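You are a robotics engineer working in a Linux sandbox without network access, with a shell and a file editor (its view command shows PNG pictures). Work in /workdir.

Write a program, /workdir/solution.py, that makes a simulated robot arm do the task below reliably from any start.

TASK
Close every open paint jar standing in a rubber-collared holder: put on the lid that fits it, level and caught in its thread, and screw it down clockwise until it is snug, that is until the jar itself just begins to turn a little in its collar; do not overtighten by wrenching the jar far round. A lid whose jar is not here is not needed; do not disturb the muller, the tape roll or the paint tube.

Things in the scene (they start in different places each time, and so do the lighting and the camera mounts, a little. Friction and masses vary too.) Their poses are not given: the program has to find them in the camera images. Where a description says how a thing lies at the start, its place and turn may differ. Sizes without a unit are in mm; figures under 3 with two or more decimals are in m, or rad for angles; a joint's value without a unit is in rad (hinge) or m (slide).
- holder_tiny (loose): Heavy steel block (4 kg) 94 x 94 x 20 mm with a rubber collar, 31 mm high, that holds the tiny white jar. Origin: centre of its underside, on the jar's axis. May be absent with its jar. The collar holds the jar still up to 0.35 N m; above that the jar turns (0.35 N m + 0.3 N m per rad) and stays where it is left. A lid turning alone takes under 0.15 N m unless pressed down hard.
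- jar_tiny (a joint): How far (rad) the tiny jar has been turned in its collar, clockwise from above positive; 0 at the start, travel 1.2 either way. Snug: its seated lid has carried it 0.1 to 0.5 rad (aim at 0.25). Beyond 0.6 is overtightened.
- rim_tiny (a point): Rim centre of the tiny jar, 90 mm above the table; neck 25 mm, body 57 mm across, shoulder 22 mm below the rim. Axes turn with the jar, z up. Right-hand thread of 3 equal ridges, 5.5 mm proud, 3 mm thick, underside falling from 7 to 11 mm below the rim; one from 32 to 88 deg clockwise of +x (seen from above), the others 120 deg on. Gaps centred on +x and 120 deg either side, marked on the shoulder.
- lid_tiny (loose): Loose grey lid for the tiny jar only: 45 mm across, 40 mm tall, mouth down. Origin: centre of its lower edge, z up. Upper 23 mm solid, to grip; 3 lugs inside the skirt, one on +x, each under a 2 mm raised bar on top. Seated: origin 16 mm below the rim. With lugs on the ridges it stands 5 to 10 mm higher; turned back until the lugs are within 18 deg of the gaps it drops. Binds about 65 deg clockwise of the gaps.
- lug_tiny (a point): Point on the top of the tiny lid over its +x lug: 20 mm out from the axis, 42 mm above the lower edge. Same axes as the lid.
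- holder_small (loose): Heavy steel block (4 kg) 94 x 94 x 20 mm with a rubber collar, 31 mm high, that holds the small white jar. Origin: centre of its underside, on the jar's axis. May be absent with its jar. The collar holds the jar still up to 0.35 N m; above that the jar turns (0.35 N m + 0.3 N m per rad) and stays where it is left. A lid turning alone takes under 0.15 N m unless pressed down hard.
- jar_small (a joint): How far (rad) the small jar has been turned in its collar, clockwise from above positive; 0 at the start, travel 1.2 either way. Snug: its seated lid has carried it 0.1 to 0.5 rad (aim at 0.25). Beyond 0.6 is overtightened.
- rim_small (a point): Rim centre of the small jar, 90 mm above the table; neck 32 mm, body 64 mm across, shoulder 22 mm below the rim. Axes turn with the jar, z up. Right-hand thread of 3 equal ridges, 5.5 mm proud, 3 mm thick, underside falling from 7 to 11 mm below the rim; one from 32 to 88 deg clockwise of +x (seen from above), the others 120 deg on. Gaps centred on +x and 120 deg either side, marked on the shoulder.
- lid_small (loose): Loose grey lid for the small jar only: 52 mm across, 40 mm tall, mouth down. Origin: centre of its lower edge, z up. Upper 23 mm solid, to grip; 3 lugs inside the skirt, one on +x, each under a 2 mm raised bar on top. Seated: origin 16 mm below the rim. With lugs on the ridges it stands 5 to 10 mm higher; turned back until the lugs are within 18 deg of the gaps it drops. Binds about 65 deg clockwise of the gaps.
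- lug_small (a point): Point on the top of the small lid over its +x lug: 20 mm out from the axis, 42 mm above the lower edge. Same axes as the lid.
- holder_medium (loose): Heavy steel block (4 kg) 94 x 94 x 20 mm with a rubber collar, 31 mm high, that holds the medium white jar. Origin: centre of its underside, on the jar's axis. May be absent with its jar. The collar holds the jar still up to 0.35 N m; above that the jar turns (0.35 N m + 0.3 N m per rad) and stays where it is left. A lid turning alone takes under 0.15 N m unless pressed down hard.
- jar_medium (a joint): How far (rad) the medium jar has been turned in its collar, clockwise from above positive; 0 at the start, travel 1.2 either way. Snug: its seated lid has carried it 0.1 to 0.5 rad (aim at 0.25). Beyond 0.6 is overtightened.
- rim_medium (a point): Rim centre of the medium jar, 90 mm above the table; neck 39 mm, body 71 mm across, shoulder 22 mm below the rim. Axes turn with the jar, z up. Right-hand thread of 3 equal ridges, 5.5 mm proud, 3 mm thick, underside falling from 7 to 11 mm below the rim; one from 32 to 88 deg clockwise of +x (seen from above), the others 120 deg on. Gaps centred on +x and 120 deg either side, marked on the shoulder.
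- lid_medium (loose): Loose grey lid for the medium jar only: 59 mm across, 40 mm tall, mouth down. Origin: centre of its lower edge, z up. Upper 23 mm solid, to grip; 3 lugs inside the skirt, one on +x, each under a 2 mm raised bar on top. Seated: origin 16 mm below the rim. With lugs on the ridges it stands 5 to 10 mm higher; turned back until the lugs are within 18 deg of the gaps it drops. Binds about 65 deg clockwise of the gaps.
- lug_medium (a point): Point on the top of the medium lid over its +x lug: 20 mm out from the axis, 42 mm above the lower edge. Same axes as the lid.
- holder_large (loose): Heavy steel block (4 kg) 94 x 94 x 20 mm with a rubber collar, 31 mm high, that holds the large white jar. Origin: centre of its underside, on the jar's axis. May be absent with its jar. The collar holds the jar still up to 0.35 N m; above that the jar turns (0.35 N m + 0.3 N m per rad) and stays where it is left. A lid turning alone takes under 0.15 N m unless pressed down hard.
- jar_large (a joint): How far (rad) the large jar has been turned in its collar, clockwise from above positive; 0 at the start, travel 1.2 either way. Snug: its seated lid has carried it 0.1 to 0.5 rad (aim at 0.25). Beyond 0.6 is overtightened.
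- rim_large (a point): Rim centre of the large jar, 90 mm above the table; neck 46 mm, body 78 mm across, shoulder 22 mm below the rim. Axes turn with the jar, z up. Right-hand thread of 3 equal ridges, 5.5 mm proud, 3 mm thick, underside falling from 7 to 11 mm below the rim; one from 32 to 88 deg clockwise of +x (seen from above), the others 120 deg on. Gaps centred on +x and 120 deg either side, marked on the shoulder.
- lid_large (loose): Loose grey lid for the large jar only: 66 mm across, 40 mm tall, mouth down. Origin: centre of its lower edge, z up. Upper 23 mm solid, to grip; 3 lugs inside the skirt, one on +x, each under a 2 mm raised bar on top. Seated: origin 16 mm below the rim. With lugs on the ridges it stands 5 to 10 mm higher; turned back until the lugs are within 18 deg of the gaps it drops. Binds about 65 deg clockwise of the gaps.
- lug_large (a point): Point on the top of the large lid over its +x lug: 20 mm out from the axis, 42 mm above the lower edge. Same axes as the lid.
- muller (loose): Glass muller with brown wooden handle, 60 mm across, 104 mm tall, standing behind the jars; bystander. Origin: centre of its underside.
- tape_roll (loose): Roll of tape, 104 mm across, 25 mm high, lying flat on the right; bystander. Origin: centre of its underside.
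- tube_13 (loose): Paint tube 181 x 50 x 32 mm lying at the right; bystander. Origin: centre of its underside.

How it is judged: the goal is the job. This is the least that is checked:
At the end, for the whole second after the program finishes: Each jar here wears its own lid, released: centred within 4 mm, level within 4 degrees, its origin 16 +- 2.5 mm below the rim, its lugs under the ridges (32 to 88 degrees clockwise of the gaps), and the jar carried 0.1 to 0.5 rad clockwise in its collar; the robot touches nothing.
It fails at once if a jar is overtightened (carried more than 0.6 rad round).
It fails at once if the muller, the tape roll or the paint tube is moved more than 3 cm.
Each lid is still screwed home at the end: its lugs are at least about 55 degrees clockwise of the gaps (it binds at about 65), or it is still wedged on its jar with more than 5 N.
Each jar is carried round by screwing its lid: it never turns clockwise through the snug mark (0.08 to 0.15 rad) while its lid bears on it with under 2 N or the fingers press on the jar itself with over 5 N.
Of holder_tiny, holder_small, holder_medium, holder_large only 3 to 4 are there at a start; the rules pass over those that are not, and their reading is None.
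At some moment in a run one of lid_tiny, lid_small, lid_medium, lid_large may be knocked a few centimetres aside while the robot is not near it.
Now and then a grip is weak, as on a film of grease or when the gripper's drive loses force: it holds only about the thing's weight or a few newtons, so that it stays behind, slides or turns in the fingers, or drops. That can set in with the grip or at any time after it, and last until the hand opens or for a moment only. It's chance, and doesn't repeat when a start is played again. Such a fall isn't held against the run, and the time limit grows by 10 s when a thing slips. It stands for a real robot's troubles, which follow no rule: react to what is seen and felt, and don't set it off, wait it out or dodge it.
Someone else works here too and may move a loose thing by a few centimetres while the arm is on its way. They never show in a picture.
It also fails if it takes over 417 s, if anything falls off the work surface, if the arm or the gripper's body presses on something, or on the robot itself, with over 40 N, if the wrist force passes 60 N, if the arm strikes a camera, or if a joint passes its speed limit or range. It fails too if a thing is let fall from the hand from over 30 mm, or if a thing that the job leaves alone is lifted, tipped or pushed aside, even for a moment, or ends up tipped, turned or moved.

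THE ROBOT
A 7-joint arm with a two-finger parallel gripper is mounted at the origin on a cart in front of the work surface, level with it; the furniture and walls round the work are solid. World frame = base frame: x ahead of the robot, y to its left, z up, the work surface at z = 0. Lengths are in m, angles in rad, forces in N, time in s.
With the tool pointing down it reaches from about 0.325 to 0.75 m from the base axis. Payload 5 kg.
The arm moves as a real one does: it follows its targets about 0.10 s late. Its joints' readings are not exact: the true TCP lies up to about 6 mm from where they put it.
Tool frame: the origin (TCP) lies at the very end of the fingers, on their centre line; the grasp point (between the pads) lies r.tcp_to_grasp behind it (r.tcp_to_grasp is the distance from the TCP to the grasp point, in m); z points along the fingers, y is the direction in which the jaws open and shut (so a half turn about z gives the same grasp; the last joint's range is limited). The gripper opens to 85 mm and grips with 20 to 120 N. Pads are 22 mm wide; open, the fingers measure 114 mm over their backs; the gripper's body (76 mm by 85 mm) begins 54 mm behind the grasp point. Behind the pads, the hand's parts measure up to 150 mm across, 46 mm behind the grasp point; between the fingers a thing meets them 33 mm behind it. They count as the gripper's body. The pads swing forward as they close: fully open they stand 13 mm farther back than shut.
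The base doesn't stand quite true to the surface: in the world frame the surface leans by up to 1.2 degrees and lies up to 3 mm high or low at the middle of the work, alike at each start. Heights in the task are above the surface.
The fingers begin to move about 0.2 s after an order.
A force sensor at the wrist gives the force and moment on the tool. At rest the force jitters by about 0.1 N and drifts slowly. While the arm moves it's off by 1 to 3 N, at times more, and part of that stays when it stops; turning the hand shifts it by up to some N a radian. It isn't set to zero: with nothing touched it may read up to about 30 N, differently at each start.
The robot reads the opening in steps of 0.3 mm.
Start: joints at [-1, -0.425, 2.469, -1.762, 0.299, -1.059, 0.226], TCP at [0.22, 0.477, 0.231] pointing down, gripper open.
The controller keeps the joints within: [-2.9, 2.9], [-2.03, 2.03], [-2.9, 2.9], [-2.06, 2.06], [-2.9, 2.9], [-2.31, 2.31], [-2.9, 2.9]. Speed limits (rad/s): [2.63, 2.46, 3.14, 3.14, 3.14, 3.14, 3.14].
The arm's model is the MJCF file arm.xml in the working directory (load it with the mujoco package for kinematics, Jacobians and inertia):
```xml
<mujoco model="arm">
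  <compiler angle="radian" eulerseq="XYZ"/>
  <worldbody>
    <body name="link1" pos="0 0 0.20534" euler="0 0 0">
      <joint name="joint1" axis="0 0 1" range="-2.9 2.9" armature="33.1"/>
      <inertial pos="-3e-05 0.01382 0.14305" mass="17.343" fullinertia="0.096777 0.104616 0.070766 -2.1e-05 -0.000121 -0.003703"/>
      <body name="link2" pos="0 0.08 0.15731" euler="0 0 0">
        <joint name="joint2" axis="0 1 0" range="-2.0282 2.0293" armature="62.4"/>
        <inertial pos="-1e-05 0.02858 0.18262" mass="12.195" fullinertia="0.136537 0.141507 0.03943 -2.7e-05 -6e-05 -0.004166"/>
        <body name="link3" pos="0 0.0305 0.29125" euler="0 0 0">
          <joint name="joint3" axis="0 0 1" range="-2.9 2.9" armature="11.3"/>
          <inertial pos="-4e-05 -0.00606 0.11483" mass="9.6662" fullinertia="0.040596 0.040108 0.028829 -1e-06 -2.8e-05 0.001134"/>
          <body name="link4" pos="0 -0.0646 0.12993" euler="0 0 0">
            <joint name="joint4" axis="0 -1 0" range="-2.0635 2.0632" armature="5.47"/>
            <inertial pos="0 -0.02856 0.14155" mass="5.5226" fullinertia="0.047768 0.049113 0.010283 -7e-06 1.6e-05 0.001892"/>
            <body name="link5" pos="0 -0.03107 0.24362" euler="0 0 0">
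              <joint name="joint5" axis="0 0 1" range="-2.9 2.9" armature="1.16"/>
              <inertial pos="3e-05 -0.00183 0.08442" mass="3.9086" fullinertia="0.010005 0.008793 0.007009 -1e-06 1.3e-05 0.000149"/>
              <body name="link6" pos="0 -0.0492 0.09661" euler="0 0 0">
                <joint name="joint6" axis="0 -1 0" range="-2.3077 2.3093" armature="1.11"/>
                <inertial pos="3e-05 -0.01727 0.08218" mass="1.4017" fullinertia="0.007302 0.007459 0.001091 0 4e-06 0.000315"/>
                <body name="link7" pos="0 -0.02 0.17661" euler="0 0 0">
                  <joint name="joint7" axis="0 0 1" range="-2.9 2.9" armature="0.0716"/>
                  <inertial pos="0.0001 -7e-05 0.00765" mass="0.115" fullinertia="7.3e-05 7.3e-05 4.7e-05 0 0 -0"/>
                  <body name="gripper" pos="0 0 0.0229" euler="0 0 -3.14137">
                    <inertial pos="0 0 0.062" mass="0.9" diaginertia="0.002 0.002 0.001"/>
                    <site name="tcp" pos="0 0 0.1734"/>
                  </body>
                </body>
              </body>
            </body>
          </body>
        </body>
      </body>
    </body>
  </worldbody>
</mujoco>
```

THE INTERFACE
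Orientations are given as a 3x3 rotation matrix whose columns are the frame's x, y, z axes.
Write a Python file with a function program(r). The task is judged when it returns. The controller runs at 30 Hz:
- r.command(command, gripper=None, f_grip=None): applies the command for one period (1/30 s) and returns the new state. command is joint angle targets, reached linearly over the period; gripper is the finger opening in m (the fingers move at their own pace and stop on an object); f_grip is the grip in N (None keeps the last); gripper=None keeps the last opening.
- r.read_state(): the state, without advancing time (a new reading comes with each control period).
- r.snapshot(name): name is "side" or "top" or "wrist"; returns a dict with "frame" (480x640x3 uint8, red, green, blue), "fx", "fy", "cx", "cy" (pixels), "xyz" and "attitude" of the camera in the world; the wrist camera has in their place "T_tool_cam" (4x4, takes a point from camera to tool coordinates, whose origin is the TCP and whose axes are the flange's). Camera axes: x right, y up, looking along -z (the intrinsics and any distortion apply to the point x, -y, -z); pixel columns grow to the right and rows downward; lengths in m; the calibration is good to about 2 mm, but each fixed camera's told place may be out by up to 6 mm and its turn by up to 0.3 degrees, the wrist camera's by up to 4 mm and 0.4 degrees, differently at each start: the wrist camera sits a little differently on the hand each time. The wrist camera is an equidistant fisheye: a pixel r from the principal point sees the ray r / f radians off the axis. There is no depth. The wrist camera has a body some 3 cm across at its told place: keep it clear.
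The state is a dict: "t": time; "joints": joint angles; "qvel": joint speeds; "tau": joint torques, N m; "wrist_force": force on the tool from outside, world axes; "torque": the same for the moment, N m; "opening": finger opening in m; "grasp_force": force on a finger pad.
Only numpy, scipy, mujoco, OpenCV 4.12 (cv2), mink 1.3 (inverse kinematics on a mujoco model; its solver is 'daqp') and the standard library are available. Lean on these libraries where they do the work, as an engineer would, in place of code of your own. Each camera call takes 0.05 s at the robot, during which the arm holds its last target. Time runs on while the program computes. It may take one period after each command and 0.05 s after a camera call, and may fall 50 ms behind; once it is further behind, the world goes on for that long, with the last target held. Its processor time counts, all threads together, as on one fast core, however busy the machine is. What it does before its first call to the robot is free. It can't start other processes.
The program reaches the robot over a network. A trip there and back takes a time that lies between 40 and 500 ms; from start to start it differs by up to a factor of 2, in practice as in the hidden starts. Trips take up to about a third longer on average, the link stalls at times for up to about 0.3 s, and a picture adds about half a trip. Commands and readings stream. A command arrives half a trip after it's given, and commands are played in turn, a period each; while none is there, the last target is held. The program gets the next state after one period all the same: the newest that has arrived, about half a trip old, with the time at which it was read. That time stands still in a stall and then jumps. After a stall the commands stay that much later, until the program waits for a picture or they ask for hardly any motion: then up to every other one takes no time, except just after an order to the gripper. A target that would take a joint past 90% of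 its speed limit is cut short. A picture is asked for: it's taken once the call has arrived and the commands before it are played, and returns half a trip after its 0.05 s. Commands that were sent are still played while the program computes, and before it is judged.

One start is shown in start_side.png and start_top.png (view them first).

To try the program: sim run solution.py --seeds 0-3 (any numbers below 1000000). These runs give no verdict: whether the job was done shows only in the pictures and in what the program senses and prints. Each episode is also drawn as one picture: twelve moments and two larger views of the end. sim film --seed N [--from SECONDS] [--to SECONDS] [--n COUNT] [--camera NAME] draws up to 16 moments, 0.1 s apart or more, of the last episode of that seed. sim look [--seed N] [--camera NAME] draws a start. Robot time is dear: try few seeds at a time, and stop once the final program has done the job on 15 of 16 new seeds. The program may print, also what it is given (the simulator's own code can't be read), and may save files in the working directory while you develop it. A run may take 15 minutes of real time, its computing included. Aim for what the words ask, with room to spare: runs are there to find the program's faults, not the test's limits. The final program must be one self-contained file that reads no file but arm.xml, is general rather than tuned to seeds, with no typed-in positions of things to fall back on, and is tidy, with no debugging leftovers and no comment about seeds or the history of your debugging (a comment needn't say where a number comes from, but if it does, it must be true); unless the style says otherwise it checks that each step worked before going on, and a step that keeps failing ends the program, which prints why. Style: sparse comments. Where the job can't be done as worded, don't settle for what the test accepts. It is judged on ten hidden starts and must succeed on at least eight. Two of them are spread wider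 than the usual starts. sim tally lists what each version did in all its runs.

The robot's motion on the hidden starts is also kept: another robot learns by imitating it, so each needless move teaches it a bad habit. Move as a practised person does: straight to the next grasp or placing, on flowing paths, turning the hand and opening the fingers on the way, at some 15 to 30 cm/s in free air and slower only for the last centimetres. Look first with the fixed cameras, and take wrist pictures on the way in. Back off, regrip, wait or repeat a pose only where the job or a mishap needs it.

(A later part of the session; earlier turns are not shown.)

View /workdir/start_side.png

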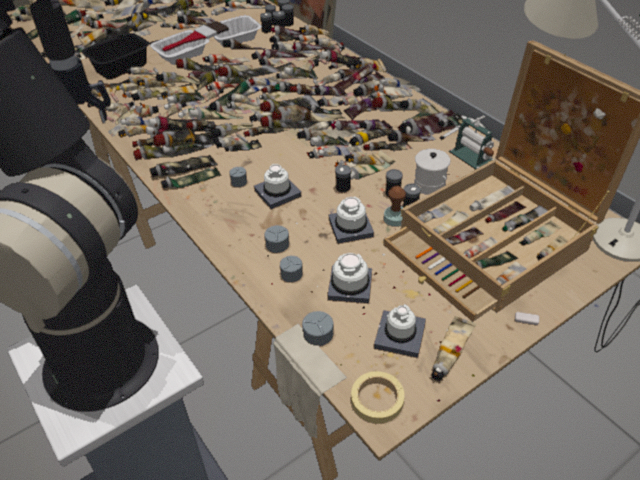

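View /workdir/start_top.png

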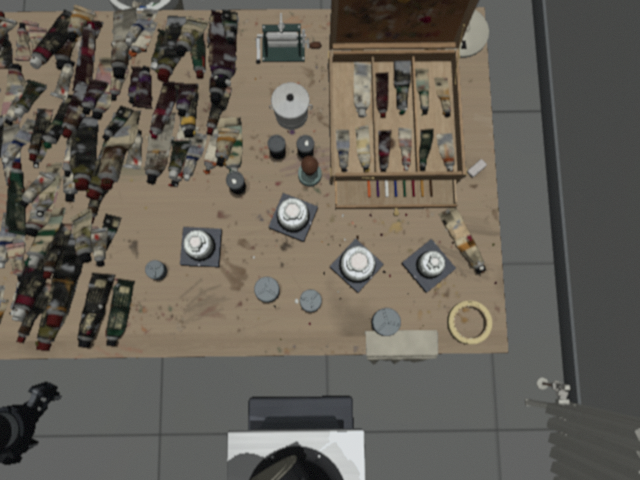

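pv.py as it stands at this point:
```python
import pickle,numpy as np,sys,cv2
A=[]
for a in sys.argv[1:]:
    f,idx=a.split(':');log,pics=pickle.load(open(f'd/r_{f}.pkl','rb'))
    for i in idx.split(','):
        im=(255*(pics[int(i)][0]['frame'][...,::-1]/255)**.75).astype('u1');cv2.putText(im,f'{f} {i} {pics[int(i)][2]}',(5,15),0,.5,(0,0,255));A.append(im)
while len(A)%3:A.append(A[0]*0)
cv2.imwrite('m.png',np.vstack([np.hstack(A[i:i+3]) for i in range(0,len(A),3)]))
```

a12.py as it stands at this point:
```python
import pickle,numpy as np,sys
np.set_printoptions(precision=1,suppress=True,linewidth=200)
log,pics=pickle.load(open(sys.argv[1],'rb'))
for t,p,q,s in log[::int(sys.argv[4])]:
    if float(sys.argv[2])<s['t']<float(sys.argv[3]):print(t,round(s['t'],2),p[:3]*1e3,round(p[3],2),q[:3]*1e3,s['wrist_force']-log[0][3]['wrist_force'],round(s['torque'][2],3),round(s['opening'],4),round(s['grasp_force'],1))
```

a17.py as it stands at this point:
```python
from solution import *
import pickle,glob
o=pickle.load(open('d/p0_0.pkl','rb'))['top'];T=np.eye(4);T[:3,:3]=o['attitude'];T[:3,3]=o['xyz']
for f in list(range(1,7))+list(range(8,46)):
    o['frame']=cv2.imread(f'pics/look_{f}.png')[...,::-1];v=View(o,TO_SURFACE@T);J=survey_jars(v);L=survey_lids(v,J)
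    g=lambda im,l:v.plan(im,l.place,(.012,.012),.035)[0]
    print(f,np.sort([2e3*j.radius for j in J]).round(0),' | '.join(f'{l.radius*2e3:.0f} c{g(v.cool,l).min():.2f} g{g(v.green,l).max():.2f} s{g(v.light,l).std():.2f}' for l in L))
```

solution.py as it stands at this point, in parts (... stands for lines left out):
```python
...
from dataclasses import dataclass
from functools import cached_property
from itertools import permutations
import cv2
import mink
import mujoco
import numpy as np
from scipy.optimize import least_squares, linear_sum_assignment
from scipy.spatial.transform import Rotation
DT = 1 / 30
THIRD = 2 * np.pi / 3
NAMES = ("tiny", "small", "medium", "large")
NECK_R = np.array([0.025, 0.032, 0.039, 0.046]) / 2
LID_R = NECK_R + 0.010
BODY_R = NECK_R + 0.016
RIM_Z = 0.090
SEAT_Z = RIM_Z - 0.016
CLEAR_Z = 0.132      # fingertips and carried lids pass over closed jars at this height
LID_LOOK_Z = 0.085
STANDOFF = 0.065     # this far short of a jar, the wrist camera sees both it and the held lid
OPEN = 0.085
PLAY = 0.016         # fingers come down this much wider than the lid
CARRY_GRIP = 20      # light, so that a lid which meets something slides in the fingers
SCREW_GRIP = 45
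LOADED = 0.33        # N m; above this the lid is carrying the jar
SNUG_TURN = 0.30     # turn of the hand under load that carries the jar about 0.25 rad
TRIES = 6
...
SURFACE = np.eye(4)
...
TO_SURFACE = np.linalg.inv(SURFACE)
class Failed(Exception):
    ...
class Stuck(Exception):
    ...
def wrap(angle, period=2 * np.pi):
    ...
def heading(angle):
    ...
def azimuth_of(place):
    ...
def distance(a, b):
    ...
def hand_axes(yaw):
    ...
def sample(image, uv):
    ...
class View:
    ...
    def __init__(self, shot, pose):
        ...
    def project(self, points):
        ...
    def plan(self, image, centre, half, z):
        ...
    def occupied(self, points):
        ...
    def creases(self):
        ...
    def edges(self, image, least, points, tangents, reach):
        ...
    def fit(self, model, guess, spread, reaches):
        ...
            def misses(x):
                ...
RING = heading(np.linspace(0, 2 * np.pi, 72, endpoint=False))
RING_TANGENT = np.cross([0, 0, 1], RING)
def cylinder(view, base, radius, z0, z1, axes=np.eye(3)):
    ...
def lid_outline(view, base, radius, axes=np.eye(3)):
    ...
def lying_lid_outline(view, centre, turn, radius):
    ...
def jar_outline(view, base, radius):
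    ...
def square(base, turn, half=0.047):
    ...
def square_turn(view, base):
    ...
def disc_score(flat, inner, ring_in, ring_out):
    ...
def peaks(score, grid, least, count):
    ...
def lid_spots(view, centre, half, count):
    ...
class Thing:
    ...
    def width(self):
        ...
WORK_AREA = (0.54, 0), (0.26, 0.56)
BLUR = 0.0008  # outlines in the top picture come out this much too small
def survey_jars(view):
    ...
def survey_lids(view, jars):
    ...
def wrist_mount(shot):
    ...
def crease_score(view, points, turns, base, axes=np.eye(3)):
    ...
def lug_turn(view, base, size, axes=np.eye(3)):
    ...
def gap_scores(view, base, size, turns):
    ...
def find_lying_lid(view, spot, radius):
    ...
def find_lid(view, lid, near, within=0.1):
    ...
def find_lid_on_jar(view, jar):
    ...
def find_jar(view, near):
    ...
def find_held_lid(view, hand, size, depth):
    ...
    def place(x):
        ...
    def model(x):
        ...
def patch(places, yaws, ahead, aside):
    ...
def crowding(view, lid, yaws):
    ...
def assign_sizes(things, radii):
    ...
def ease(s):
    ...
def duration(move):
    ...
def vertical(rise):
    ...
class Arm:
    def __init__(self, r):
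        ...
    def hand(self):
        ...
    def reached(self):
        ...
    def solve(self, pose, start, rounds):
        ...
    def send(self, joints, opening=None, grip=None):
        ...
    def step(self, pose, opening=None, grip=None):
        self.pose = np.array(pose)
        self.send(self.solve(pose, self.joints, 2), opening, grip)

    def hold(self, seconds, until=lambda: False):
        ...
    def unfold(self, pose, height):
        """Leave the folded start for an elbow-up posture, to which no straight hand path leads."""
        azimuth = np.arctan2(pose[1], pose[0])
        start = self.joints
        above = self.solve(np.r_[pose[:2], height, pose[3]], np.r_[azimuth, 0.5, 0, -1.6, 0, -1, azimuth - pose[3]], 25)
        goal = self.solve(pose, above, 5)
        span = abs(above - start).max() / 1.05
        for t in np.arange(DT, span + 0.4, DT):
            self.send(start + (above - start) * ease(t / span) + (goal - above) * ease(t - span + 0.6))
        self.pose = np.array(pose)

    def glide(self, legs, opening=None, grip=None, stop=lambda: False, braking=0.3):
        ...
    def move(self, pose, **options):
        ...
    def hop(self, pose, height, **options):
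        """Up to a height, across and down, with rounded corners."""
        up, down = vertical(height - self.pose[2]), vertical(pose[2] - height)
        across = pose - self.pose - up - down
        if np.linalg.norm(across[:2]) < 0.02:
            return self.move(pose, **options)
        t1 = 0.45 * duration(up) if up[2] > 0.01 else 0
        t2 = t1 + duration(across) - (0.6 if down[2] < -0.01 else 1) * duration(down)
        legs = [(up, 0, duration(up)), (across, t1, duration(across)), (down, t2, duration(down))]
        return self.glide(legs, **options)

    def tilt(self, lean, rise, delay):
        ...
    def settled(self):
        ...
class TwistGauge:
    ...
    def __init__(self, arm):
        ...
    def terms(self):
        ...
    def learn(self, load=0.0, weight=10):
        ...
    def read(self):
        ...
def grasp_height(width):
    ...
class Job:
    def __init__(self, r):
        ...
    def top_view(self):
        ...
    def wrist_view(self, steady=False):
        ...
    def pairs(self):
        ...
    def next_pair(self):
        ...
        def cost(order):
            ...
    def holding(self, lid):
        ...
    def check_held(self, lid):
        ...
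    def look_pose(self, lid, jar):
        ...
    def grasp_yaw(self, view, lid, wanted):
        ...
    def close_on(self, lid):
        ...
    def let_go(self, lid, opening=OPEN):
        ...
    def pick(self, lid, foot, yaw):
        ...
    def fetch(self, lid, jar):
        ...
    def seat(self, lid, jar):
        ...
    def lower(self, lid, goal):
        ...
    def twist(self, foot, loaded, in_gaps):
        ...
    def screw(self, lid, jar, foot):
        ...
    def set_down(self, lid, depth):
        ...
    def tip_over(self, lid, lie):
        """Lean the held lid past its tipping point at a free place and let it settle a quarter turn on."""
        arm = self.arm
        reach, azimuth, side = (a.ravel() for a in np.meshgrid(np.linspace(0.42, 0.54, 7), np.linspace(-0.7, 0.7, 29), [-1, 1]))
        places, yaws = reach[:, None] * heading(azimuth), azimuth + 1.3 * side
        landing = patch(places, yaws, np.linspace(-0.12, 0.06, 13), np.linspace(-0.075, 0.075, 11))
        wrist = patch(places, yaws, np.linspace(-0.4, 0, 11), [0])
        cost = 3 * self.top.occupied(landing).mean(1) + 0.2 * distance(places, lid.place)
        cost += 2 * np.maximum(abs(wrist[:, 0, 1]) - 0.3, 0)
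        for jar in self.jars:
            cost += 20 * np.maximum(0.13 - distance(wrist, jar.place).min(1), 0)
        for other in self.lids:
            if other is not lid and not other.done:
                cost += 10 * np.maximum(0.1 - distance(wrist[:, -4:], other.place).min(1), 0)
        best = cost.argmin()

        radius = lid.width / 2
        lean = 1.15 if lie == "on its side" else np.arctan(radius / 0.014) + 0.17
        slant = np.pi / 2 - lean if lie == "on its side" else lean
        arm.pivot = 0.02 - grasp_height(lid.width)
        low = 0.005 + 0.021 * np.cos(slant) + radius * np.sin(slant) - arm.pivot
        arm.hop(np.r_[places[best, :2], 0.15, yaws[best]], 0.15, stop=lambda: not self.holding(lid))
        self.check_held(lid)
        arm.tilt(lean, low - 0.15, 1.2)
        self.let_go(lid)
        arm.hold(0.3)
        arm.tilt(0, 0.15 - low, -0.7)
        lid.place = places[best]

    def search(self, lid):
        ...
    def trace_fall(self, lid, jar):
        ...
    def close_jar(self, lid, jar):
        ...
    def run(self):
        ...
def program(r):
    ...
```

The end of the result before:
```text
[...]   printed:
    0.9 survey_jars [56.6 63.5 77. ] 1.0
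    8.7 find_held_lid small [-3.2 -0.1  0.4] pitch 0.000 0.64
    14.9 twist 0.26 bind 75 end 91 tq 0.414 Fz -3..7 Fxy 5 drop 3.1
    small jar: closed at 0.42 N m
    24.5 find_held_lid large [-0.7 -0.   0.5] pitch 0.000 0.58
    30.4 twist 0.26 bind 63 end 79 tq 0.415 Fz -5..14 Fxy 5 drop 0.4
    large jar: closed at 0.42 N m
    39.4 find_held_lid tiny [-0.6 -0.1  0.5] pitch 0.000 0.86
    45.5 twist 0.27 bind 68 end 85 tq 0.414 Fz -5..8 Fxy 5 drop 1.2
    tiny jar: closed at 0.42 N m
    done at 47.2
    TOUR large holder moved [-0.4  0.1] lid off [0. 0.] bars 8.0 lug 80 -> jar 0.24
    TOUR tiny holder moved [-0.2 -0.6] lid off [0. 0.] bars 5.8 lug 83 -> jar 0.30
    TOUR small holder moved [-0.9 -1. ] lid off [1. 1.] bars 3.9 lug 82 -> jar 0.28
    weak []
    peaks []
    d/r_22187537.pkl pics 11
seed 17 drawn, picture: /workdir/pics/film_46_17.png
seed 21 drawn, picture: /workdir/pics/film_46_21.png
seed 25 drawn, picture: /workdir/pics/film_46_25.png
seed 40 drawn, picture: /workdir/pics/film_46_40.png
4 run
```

```bash
cd /workdir && python pv.py 22187537:0,2,3 22188302:0,8,9; python a12.py d/r_22187537.pkl 4 15 6
```

View /workdir/m.png

```text
pick 4.5 [ 427.3 -131.1   84.5] -0.12 [ 427.5 -131.4   85.8] [0.5 0.4 0.5] -0.018 0.0854 0.0
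pick 4.74 [ 430.7 -129.6   75. ] -0.12 [ 427.  -131.4   85.1] [0.3 0.4 0.4] -0.014 0.0854 0.0
pick 4.94 [ 433.4 -128.4   52.8] -0.11 [ 428.4 -130.7   83.9] [ 0.1  0.7 -0. ] -0.026 0.0811 0.0
pick 5.11 [ 433.5 -128.3   27.3] -0.11 [ 431.6 -129.4   74.8] [0.  0.6 1.1] -0.014 0.0679 0.0
pick 5.33 [ 433.5 -128.3   10.8] -0.11 [ 433.1 -128.5   50. ] [-0.3  0.2  1.8] -0.022 0.0679 0.0
pick 5.54 [ 433.5 -128.3    7.4] -0.11 [ 432.4 -128.    23.6] [ 0.5  0.8 -0.3] -0.014 0.0679 0.0
pick 5.74 [ 433.5 -128.3    8.5] -0.11 [ 431.5 -127.8    7.9] [-0.2  1.   0.1] -0.033 0.0679 0.0
pick 5.91 [ 433.5 -128.3   10.4] -0.11 [ 433.3 -128.2    7.2] [0.1 0.8 0.4] -0.028 0.0679 0.0
pick 6.12 [ 433.5 -128.3   11.2] -0.11 [ 435.1 -128.5    9.4] [0.3 0.9 0.4] -0.026 0.0655 0.0
pick 6.34 [ 433.5 -128.3   11.2] -0.11 [ 433.8 -128.4   10.5] [0.3 0.7 0.4] -0.018 0.0566 0.0
seat 6.53 [ 433.5 -128.3   11.8] -0.11 [ 433.7 -128.4   11.5] [0.4 0.4 0.3] -0.022 0.0516 20.9
seat 6.71 [ 433.5 -128.3   23. ] -0.11 [ 433.7 -128.4   11.5] [0.3 0.5 0.7] -0.016 0.0513 19.8
seat 6.93 [ 433.5 -128.3   51.6] -0.11 [ 433.1 -128.3   11.4] [0.5 0.3 0. ] -0.016 0.0513 19.5
seat 7.07 [ 434.3 -128.5   89.6] -0.11 [ 431.  -127.9   14.4] [ 0.5  0.2 -0.4] -0.004 0.0513 19.5
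seat 7.34 [ 442.6 -129.9  123. ] -0.13 [ 432.8 -128.5   50.5] [ 0.1  1.  -0.6] -0.027 0.0513 19.6
seat 7.54 [ 457.7 -132.6  140.6] -0.15 [ 435.2 -129.2   90.7] [0.3 0.8 0.2] -0.02 0.0513 19.6
seat 7.74 [ 469.8 -134.7  143.2] -0.17 [ 444.5 -130.6  126.9] [ 0.2  1.4 -0.3] -0.015 0.0513 19.6
seat 7.92 [ 473.1 -135.3  143.2] -0.17 [ 458.2 -132.5  144.5] [0.3 0.9 0.5] -0.028 0.0513 19.6
seat 8.12 [ 473.1 -135.3  143.2] -0.17 [ 469.  -134.5  144.5] [0.1 0.1 0.4] -0.024 0.0513 19.6
seat 8.8 [ 473.6 -135.3  143.2] -0.17 [ 473.7 -135.4  144.4] [ 0.1  0.5 -0.3] -0.022 0.0513 19.6
seat 8.98 [ 483.4 -136.4  143.2] -0.1 [ 473.7 -135.4  144.5] [ 0.   0.4 -0.4] -0.021 0.0513 19.6
seat 9.2 [ 505.9 -138.8  143.2] 0.06 [ 475.  -135.4  144.7] [-0.6  0.9  0.3] -0.02 0.0513 19.6
seat 9.32 [ 530.7 -141.4  139.3] 0.24 [ 481.3 -135.4  144.8] [-0.4  0.9 -0.1] -0.025 0.0513 19.6
seat 9.57 [ 545.3 -143.   123.6] 0.35 [ 508.  -138.3  144.4] [0.4 1.  0.2] -0.027 0.0513 19.6
seat 9.8 [ 547.5 -143.2  111.9] 0.36 [ 534.3 -141.5  138.7] [1.3 0.2 0.9] -0.029 0.0513 19.6
seat 9.99 [ 547.5 -143.2  106.3] 0.36 [ 545.3 -143.2  121.5] [ 0.2  0.3 -0.6] -0.022 0.0513 19.6
seat 10.16 [ 547.5 -143.2  103.6] 0.36 [ 545.9 -143.3  110.3] [ 0.3  0.6 -0.5] -0.036 0.0513 19.6
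seat 10.41 [ 547.5 -143.2  101.6] 0.36 [ 548.5 -142.7  108.8] [ 0.3  1.  -0.1] -0.028 0.0513 19.6
seat 10.55 [ 547.5 -143.2  100. ] 0.36 [ 548.2 -143.6  106.3] [ 0.4  0.1 -0.1] -0.014 0.0513 19.6
seat 10.81 [ 547.5 -143.2   98.3] 0.36 [ 547.3 -143.   101.5] [ 0.3  0.5 -0.6] -0.028 0.0513 19.6
seat 11.01 [ 547.5 -143.2   96.3] 0.36 [ 547.6 -143.2  100.3] [0.4 0.4 0.1] -0.023 0.0513 19.6
seat 11.18 [ 547.5 -143.2   95. ] 0.36 [ 547.7 -143.2   99.1] [ 0.5  0.5 -0.4] -0.025 0.0513 19.6
seat 11.38 [ 547.5 -143.2   93. ] 0.36 [ 547.6 -143.2   96.9] [ 0.5  0.9 -0.3] -0.033 0.0513 19.6
seat 11.61 [ 547.5 -143.2   91. ] 0.36 [ 547.6 -143.2   94.9] [ 0.1  0.6 -0.4] -0.037 0.0513 19.6
seat 11.8 [ 547.5 -143.2   89.6] 0.36 [ 548.2 -143.3   93.8] [-0.4  0.6 -0.3] -0.037 0.0513 19.6
seat 11.99 [ 547.5 -143.2   87.6] 0.36 [ 547.8 -143.2   91.5] [-0.1  0.4 -0.5] -0.032 0.0513 19.6
twist 12.21 [ 547.5 -143.2   87.1] 0.36 [ 547.6 -143.2   89.2] [-0.3  0.7 -0.1] -0.028 0.0513 19.6
twist 12.4 [ 547.6 -143.5   87.1] 0.26 [ 547.5 -143.2   87.4] [ 0.2  0.5 -0.1] -0.022 0.0513 19.6
twist 12.6 [ 547.7 -144.    86.4] 0.09 [ 547.  -143.2   86.8] [ 0.3  0.7 -0.1] -0.02 0.0513 19.6
twist 12.78 [ 547.7 -144.6   86.2] -0.09 [ 548.  -143.7   87.5] [0.3 0.3 0.5] -0.016 0.0513 19.6
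twist 13.0 [ 547.6 -145.2   86.2] -0.27 [ 547.8 -144.2   86.5] [ 0.7  0.4 -0.4] -0.033 0.0513 19.6
twist 13.17 [ 547.4 -145.7   85.4] -0.45 [ 547.5 -144.4   85.7] [-0.6  1.  -0.8] -0.027 0.0513 19.6
twist 13.38 [ 547.1 -146.2   85.1] -0.63 [ 547.6 -145.1   86. ] [0.4 0.3 0.1] -0.014 0.0513 19.6
twist 13.6 [ 546.7 -146.6   85. ] -0.78 [ 547.4 -145.7   85.3] [ 0.2  0.9 -0.1] -0.005 0.0513 19.6
twist 13.79 [ 546.5 -146.8   84.5] -0.86 [ 547.1 -146.2   84.9] [-0.3  0.2  1.9] 0.029 0.0513 19.7
twist 14.0 [ 546.3 -147.    84.2] -0.96 [ 546.8 -146.5   84.9] [-2.2 -2.6  1.2] 0.12 0.0513 20.7
twist 14.21 [ 546.  -147.1   84.3] -1.06 [ 546.2 -146.2   83.9] [-1.5 -2.1  2.1] 0.184 0.0513 25.0
twist 14.4 [ 545.7 -147.3   84. ] -1.17 [ 546.1 -146.4   84.1] [-1.6  0.2 -2.6] 0.359 0.051 47.3
twist 14.61 [ 545.5 -147.3   84. ] -1.23 [ 545.8 -146.7   84. ] [-1.1 -2.4  2.1] 0.39 0.051 47.9
twist 14.8 [ 545.5 -147.3   84. ] -1.23 [ 545.6 -146.9   83.9] [-1.6 -1.   4.4] 0.418 0.051 47.9
let_go 14.99 [ 545.5 -147.3   84. ] -1.23 [ 545.6 -147.    83.9] [-1.2 -1.7  8.2] 0.427 0.051 48.3
```

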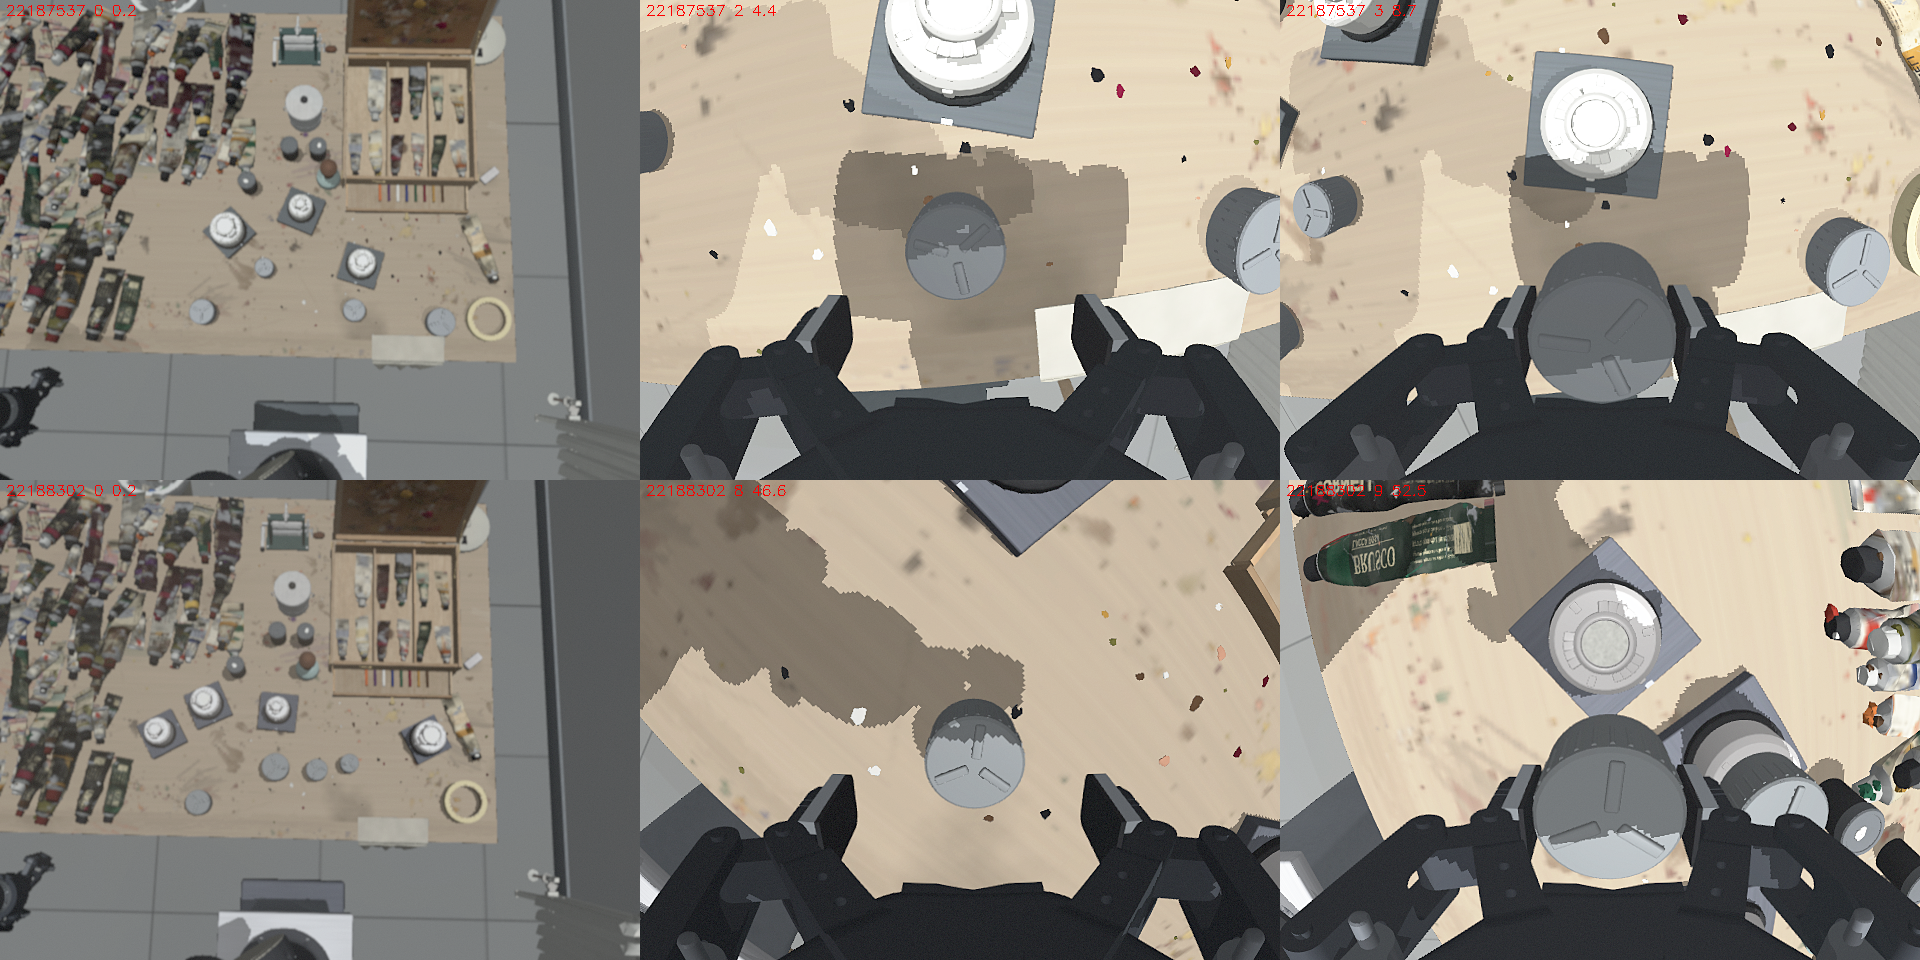

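```bash
cd /workdir && cat > a20.py <<'E'
import pickle,numpy as np,sys
np.set_printoptions(precision=2,suppress=True,linewidth=250)
for f in sys.argv[1:]:
    log,pics=pickle.load(open(f'd/r_{f}.pkl','rb'))
    for i in range(1,len(log)):
        if log[i][0]=='twist' and log[i-1][0]!='twist':
            A=[l for l in log[i:i+90:6]]
            print(f,round(A[0][3]['t'],1),[round(l[3]['grasp_force']) for l in A]);print('      ',np.array([l[3]['torque'][2]-A[0][3]['torque'][2] for l in A]))
E
python a20.py 22187537 22188302 22188982
```

```text
22187537 12.2 [20, 20, 20, 20, 20, 20, 20, 20, 20, 20, 24, 47, 48, 48, 48]
       [ 0.    0.01 -0.    0.01 -0.   -0.    0.02  0.02  0.04  0.15  0.19  0.36  0.39  0.44  0.45]
22187537 28.0 [22, 22, 53, 53, 54, 54, 54, 54, 54, 53, 54, 53, 53, 54, 53]
       [ 0.    0.    0.   -0.01  0.11  0.11  0.09  0.06  0.05  0.35  0.38  0.4   0.42  0.42  0.41]
22187537 42.8 [21, 21, 48, 48, 48, 49, 49, 49, 49, 49, 49, 49, 48, 49, 49]
       [0.   0.01 0.   0.02 0.01 0.04 0.03 0.03 0.04 0.13 0.35 0.39 0.43 0.45 0.44]
22188302 12.8 [22, 22, 51, 51, 52, 52, 52, 52, 52, 52, 52, 52, 52, 52, 0]
       [0.   0.   0.01 0.01 0.1  0.09 0.12 0.14 0.22 0.45 0.5  0.52 0.51 0.51 0.1 ]
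22188302 27.5 [22, 53, 53, 53, 53, 53, 53, 53, 53, 53, 53, 54, 54, 53, 0]
       [0.   0.01 0.01 0.   0.03 0.06 0.05 0.07 0.16 0.38 0.38 0.42 0.41 0.41 0.  ]
22188302 41.1 [21, 52, 48, 48, 50, 49, 49, 49, 49, 49, 48, 49, 49, 49, 0]
       [ 0.   -0.01 -0.01 -0.    0.05  0.04  0.02  0.06  0.15  0.41  0.46  0.51  0.52  0.5   0.1 ]
22188302 55.9 [21, 21, 50, 50, 51, 51, 51, 50, 50, 50, 50, 50, 50, 50, 0]
       [ 0.   -0.01 -0.   -0.02  0.06  0.02 -0.    0.02  0.06  0.34  0.37  0.42  0.42  0.4   0.01]
22188982 13.8 [27, 27, 52, 52, 53, 53, 53, 53, 53, 53, 53, 53, 53, 53, 2]
       [ 0.   -0.   -0.   -0.01  0.01  0.03  0.03  0.1   0.1   0.38  0.39  0.42  0.42  0.42 -0.  ]
22188982 28.5 [21, 21, 50, 50, 50, 51, 51, 50, 50, 50, 50, 50, 50, 50, 50]
       [0.   0.01 0.   0.01 0.03 0.07 0.06 0.06 0.07 0.24 0.41 0.43 0.47 0.47 0.46]
22188982 44.3 [22, 22, 51, 51, 52, 52, 52, 52, 52, 52, 52, 51, 52, 52, 52]
       [0.   0.   0.01 0.01 0.05 0.04 0.08 0.08 0.1  0.36 0.43 0.46 0.48 0.49 0.49]
22188982 58.4 [21, 21, 48, 48, 48, 49, 49, 49, 49, 49, 49, 48, 49, 49, 49]
       [ 0.   -0.   -0.    0.01 -0.    0.02  0.03  0.05  0.06  0.21  0.39  0.42  0.45  0.45  0.46]
```

```bash
cd /workdir && (cat solution.py devtail.py; cat <<'E'
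_sj=survey_jars
def survey_jars(v):
    J=_sj(v);min(J,key=lambda j:j.radius).radius=.0322;return J
_tw=Job.twist;_n=[0]
def _tw2(self,*a,**k):
    global SCREW_GRIP
    _n[0]+=1;SCREW_GRIP=20 if _n[0]==1 else 45
    if _n[0]==1:
        self.arm.send(self.arm.joints,self.held.width+.0012);self.arm.hold(.4)
    return _tw(self,*a,**k)
Job.twist=_tw2
E
) > t1.py; sim run t1.py --seeds 17 2>&1 | tail -40; (cat solution.py devtail.py; echo "DROP=(.003,.035);TOUR=False;VERBOSE=False") > drop.py; sim run drop.py --seeds 0 | tail -30
```

```text
seed 17: ran (56.68 s, 0.57 s of it while the program computed)
  peaks (forces smoothed over 0.04 s; joint_speed as a share of its limit): {'wrist_N': 13.33, 'joint_speed': 0.98}; upsets: ['lid_medium knocked at 44.3 s']
  printed:
    0.8 survey_jars [64.4 69.1 76.7] 1.0
    small lid: it is not the size of this jar
    21.9 find_held_lid tiny [-0.8  0.1  0.2] pitch -0.000 0.86
    28.9 twist 0.00 bind 0 end 109 tq 0.152 Fz -2..7 Fxy 2 drop 1.8
    tiny lid: it turned in the fingers; taking a new grip
    32.5 twist 0.26 bind 4 end 20 tq 0.421 Fz -10..13 Fxy 7 drop -0.2
    tiny jar: closed at 0.42 N m
    40.4 find_held_lid large [-0.4  0.2  0.6] pitch -0.000 0.64
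    46.1 twist 0.26 bind 66 end 80 tq 0.415 Fz -2..11 Fxy 5 drop 0.8
    large jar: closed at 0.41 N m
    stopped: the medium lid is nowhere to be seen within reach
    weak ['25.6:5', '27.5:2', '27.8:4', '28.1:1', '28.9:4']
    peaks []
    d/r_22199989.pkl pics 10
seed 17 drawn, picture: /workdir/pics/film_47_17.png
1 run
seed 0: ran (124.75 s, 2.31 s of it while the program computed)
  peaks (forces smoothed over 0.04 s; joint_speed as a share of its limit): {'wrist_N': 15.65, 'joint_speed': 0.74}; upsets: ['lid_tiny knocked at 52.8 s']
  printed:
    FORCED DROP 10.8
    small lid: it slipped out of the fingers
    small jar: closed at 0.42 N m
    FORCED DROP 43.7
    tiny lid: it slipped out of the fingers
    tiny lid: it lies with no room for the fingers
    medium jar: closed at 0.41 N m
    large jar: closed at 0.41 N m
    tiny lid: the fingers did not close on it
    tiny lid: it lay on its side and had to be tipped over
    tiny jar: closed at 0.41 N m
    done at 123.1
    weak ['24.1:8', '99.5:5']
    peaks []
    d/r_22217981.pkl pics 20
seed 0 drawn, picture: /workdir/pics/film_48_0.png
1 run
```

```bash
cd /workdir && python - <<'E'
import pickle,numpy as np
np.set_printoptions(precision=2,suppress=True,linewidth=250)
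log,pics=pickle.load(open('d/r_22199989.pkl','rb'))
print([(i,p[2],p[3]) for i,p in enumerate(pics)])
lim=np.array([2.63,2.46,3.14,3.14,3.14,3.14,3.14])
v=np.array([abs(l[3]['qvel'])/lim for l in log]);i=v.max(1).argmax()
for l in log[i-30:i+15:3]:print(l[0],round(l[3]['t'],2),l[1],l[3]['joints'],l[3]['qvel'])
E
python pv.py 22199989:0,8,9
```

View /workdir/m.png

```text
[(0, 0.3, ''), (1, 0.7, ''), (2, 4.2, 'fetch'), (3, 9.4, 'seat'), (4, 16.6, 'fetch'), (5, 21.9, 'seat'), (6, 35.9, 'fetch'), (7, 40.3, 'seat'), (8, 49.9, 'fetch'), (9, 55.1, 'search')]
search 51.65 [ 0.35 -0.24  0.24 -0.38] [-0.62  0.37  0.01 -1.63  0.   -1.11 -0.08] [ 0.12 -0.12 -0.01 -0.14  0.   -0.01 -0.05]
search 51.78 [ 0.34 -0.22  0.24 -0.32] [-0.59  0.35  0.   -1.67  0.   -1.11 -0.09] [ 0.24 -0.2  -0.01 -0.36  0.    0.1  -0.07]
search 51.88 [ 0.34 -0.19  0.24 -0.26] [-0.57  0.33  0.   -1.71  0.   -1.1  -0.1 ] [ 0.31 -0.29 -0.   -0.43 -0.    0.13 -0.07]
search 51.98 [ 0.33 -0.15  0.24 -0.19] [-0.53  0.29  0.   -1.76  0.   -1.08 -0.1 ] [ 0.38 -0.36  0.   -0.49 -0.    0.14 -0.05]
search 52.09 [ 0.32 -0.12  0.24 -0.12] [-0.49  0.25  0.01 -1.81  0.   -1.07 -0.11] [ 0.46 -0.4   0.04 -0.54 -0.02  0.14 -0.01]
search 52.18 [ 0.32 -0.08  0.24 -0.04] [-0.44  0.21  0.01 -1.86 -0.   -1.05 -0.11] [ 0.54 -0.43  0.07 -0.56 -0.02  0.13  0.03]
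search 52.27 [ 0.31 -0.05  0.24  0.04] [-0.39  0.17  0.02 -1.91 -0.   -1.04 -0.1 ] [ 0.62 -0.46  0.09 -0.57 -0.02  0.12  0.1 ]
search 52.38 [ 0.31 -0.01  0.24  0.12] [-0.31  0.12  0.03 -1.98 -0.   -1.03 -0.09] [ 0.73 -0.47  0.14 -0.56 -0.02  0.09  0.19]
search 52.48 [0.3  0.03 0.24 0.2 ] [-0.23  0.08  0.04 -2.03 -0.01 -1.02 -0.06] [ 1.08 -0.41 -0.13 -0.4  -0.    0.06  0.23]
search 52.58 [0.29 0.07 0.24 0.29] [-0.06  0.05 -0.04 -2.04 -0.   -1.02 -0.04] [ 2.22 -0.07 -1.32 -0.01  0.08  0.04  0.28]
search 52.68 [0.29 0.12 0.24 0.37] [ 0.18  0.06 -0.18 -2.04  0.01 -1.01 -0.  ] [ 2.57  0.14 -1.26  0.    0.08  0.03  0.42]
search 52.77 [0.28 0.16 0.24 0.46] [ 0.41  0.07 -0.27 -2.04  0.01 -1.01  0.04] [ 2.47  0.15 -0.86 -0.    0.06  0.03  0.57]
search 52.88 [0.27 0.19 0.24 0.54] [ 0.66  0.08 -0.34 -2.04  0.02 -1.01  0.1 ] [ 1.89  0.06 -0.24 -0.    0.01  0.01  0.57]
search 52.96 [0.27 0.23 0.24 0.62] [ 0.78  0.09 -0.33 -2.04  0.02 -1.01  0.15] [ 1.22  0.    0.24  0.   -0.01  0.    0.54]
search 53.08 [0.26 0.27 0.24 0.69] [ 0.87  0.08 -0.26 -2.04  0.01 -1.01  0.21] [ 0.3  -0.03  0.92 -0.   -0.1  -0.02  0.45]
```

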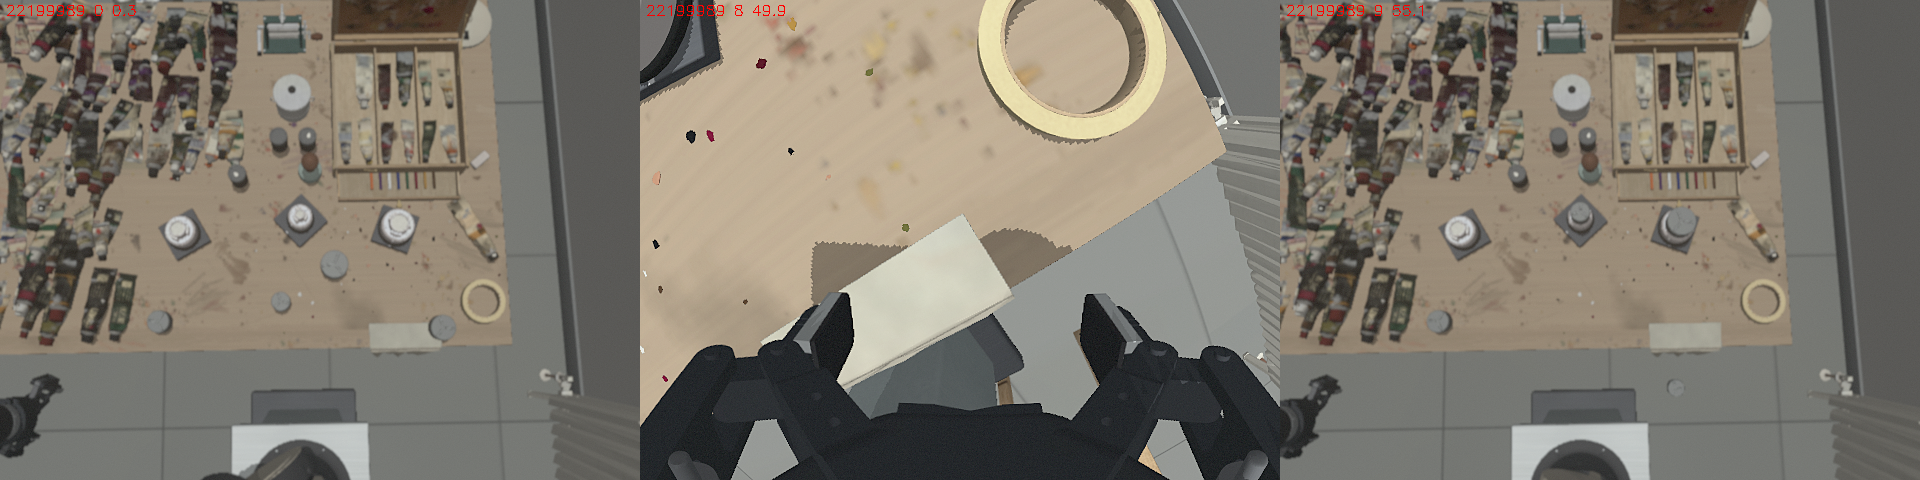

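```bash
cd /workdir && cat > a21.py <<'E'
exec(open('a17.py').read().split('for f in')[0])
P=[];Q=[]
for f in list(range(1,7))+list(range(8,46)):
    o['frame']=cv2.imread(f'pics/look_{f}.png')[...,::-1].copy();v=View(o,TO_SURFACE@T);J=survey_jars(v);L=survey_lids(v,J)
    P+=[l.place for l in L];Q+=[j.place for j in J]
for A in (np.array(P),np.array(Q)):
    r=np.hypot(A[:,0],A[:,1]);print(A.min(0).round(3),A.max(0).round(3),np.sort(r)[:5].round(3),np.sort(r)[-5:].round(3),np.sort(A[:,0])[:8].round(3))
class R:
    def read_state(s):return {'joints':np.zeros(7)}
a=Arm(R())
for z in (.01,.085,.14,.2,.24):
    print(z,[(r,a.solve(np.r_[r,0,z,0],np.r_[0,.5,0,-1.6,0,-1,0],30)[[2,3]].round(2).tolist()) for r in (.26,.28,.3,.32,.34)])
E
python a21.py
```

```text
[ 0.356 -0.337  0.   ] [0.603 0.379 0.   ] [0.419 0.421 0.428 0.431 0.436] [0.643 0.657 0.666 0.67  0.702] [0.356 0.37  0.376 0.378 0.38  0.381 0.383 0.386]
[ 0.488 -0.326  0.   ] [0.728 0.365 0.   ] [0.499 0.508 0.517 0.519 0.523] [0.728 0.731 0.731 0.744 0.748] [0.488 0.488 0.495 0.495 0.496 0.5   0.502 0.503]
0.01 [(0.26, [-1.46, -2.04]), (0.28, [-1.03, -2.04]), (0.3, [-0.7, -2.04]), (0.32, [-0.52, -2.04]), (0.34, [-0.39, -2.04])]
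0.085 [(0.26, [-1.36, -2.04]), (0.28, [-0.99, -2.04]), (0.3, [-0.77, -2.04]), (0.32, [-0.6, -2.04]), (0.34, [-0.46, -2.04])]
0.14 [(0.26, [-1.15, -2.04]), (0.28, [-0.92, -2.04]), (0.3, [-0.74, -2.04]), (0.32, [-0.57, -2.04]), (0.34, [-0.41, -2.04])]
0.2 [(0.26, [-1.0, -2.04]), (0.28, [-0.8, -2.04]), (0.3, [-0.59, -2.04]), (0.32, [-0.39, -2.04]), (0.34, [-0.2, -2.04])]
0.24 [(0.26, [-0.86, -2.04]), (0.28, [-0.58, -2.04]), (0.3, [-0.36, -2.04]), (0.32, [-0.16, -2.04]), (0.34, [-0.08, -2.01])]
```

```bash
cd /workdir && python - <<'E'
s=open('solution.py').read()
def rep(a,b):
    global s
    assert s.count(a)==1,a
    s=s.replace(a,b)
rep('''        self.send(self.solve(pose, self.joints, 2), opening, grip)
''','''        goal = self.solve(pose, self.joints, 2)
        periods = 1 + int(np.max(abs(goal - self.joints) / (JOINT_SPEED * DT)))
        for joints in np.linspace(self.joints, goal, periods + 1)[1:]:
            self.send(joints, opening, grip)
''')
rep('''TRIES = 6
''','''TRIES = 6
INNER_REACH = 0.42   # nearer the base than this the elbow runs out of travel
JOINT_SPEED = 0.78 * np.array([2.63, 2.46, 3.14, 3.14, 3.14, 3.14, 3.14])
''')
rep('''        """Up to a height, across and down, with rounded corners."""
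''','''        """Up to a height, across and down, with rounded corners and bowing out round the base."""
''')
rep('''        t1 = 0.45 * duration(up) if up[2] > 0.01 else 0
        t2 = t1 + duration(across) - (0.6 if down[2] < -0.01 else 1) * duration(down)
        legs = [(up, 0, duration(up)), (across, t1, duration(across)), (down, t2, duration(down))]
        return self.glide(legs, **options)
''','''        middle = self.pose + across / 2
        start_r, middle_r, end_r = (np.linalg.norm(p[:2]) for p in (self.pose, middle, pose))
        bow = max(min(INNER_REACH, start_r, end_r) - middle_r, 0) * np.r_[heading(azimuth_of(middle)), 0]
        span = duration(across)
        t1 = 0.45 * duration(up) if up[2] > 0.01 else 0
        t2 = t1 + span - (0.6 if down[2] < -0.01 else 1) * duration(down)
        legs = [(up, 0, duration(up)), (across, t1, span), (down, t2, duration(down)),
                (bow, t1, span / 2), (-bow, t1 + span / 2, span / 2)]
        return self.glide(legs, **options)
''')
rep('''        reach, azimuth, side = (a.ravel() for a in np.meshgrid(np.linspace(0.42, 0.54, 7), np.linspace(-0.7, 0.7, 29), [-1, 1]))
''','''        choices = np.meshgrid(np.linspace(INNER_REACH, 0.54, 7), np.linspace(-0.7, 0.7, 29), [-1, 1])
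        reach, azimuth, side = (a.ravel() for a in choices)
''')
rep('''        azimuth = np.arctan2(pose[1], pose[0])
        start = self.joints
        above = self.solve(np.r_[pose[:2], height, pose[3]], np.r_[azimuth, 0.5, 0, -1.6, 0, -1, azimuth - pose[3]], 25)
''','''        start, azimuth = self.joints, azimuth_of(pose)
        posture = np.r_[azimuth, 0.5, 0, -1.6, 0, -1, azimuth - pose[3]]
        above = self.solve(np.r_[pose[:2], height, pose[3]], posture, 25)
''')
open('solution.py','w').write(s)
E
cat > a22.py <<'E'
from solution import *
lim=np.array([2.63,2.46,3.14,3.14,3.14,3.14,3.14])
class R:
    Q=[]
    def read_state(s):return {'joints':np.zeros(7)}
    def command(s,q,*a):s.Q.append(q);return {'joints':q}
for A,B,h in [([.35,-.26,.085,-.6],[.22,.477,.24,1.1],.24),([.22,.477,.24,1.1],[.35,-.26,.085,-.6],.132),([.33,-.33,.01,-.7],[.4,.36,.14,1.5],.14),([.35,0,.01,0],[.45,.36,.14,1.5],.14),([.5,.3,.085,.2],[.33,-.1,.085,-.5],.132),([.7,.3,.085,-.5],[.33,-.35,.085,-.5],.132)]:
    r=R();r.Q=[];a=Arm(r);A=np.array(A);az=azimuth_of(A);a.joints=a.solve(A,np.r_[az,.5,0,-1.6,0,-1,az-A[3]],30);a.pose=A
    a.hop(np.array(B),h);Q=np.array(r.Q);print((abs(np.diff(Q,axis=0))*30/lim).max(0).round(2),Q[:,3].min().round(2),len(Q)/30,(abs(np.diff(Q,2,axis=0))*900).max(0).round(1))
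for r_ in(.38,.4,.42):print([a.solve(np.r_[r_,0,z,0],np.r_[0,.5,0,-1.6,0,-1,0],30)[3].round(2) for z in(.01,.085,.14,.24)])
E
python a22.py; awk 'length>120{print FILENAME":"NR": "length}' solution.py; python -m pyflakes solution.py 2>&1 | head
```

```text
[0.34 0.15 0.04 0.13 0.02 0.19 0.06] -1.94 4.1 [0.9 0.9 0.3 1.1 0.1 1.4 0.5]
[0.38 0.08 0.04 0.12 0.03 0.15 0.04] -1.94 3.8666666666666667 [1.  0.9 0.3 1.  0.2 1.2 0.4]
[0.33 0.15 0.05 0.13 0.03 0.15 0.13] -2.01 3.8666666666666667 [0.8 1.  0.3 1.2 0.2 1.4 0.5]
[0.1  0.23 0.21 0.21 0.22 0.14 0.23] -2.04 2.7333333333333334 [0.9 1.6 1.6 1.2 1.4 1.  1.8]
[0.26 0.15 0.3  0.22 0.2  0.11 0.25] -2.04 3.2 [22.2 11.1 28.3 11.8 18.8  2.8 18.1]
[0.31 0.22 0.48 0.37 0.48 0.23 0.23] -1.81 4.3 [ 1.7  9.9 17.2 21.6 16.9 13.3  1.4]
[np.float64(-2.03), np.float64(-2.04), np.float64(-2.04), np.float64(-1.92)]
[np.float64(-1.99), np.float64(-2.02), np.float64(-2.0), np.float64(-1.86)]
[np.float64(-1.96), np.float64(-1.99), np.float64(-1.94), np.float64(-1.81)]
```

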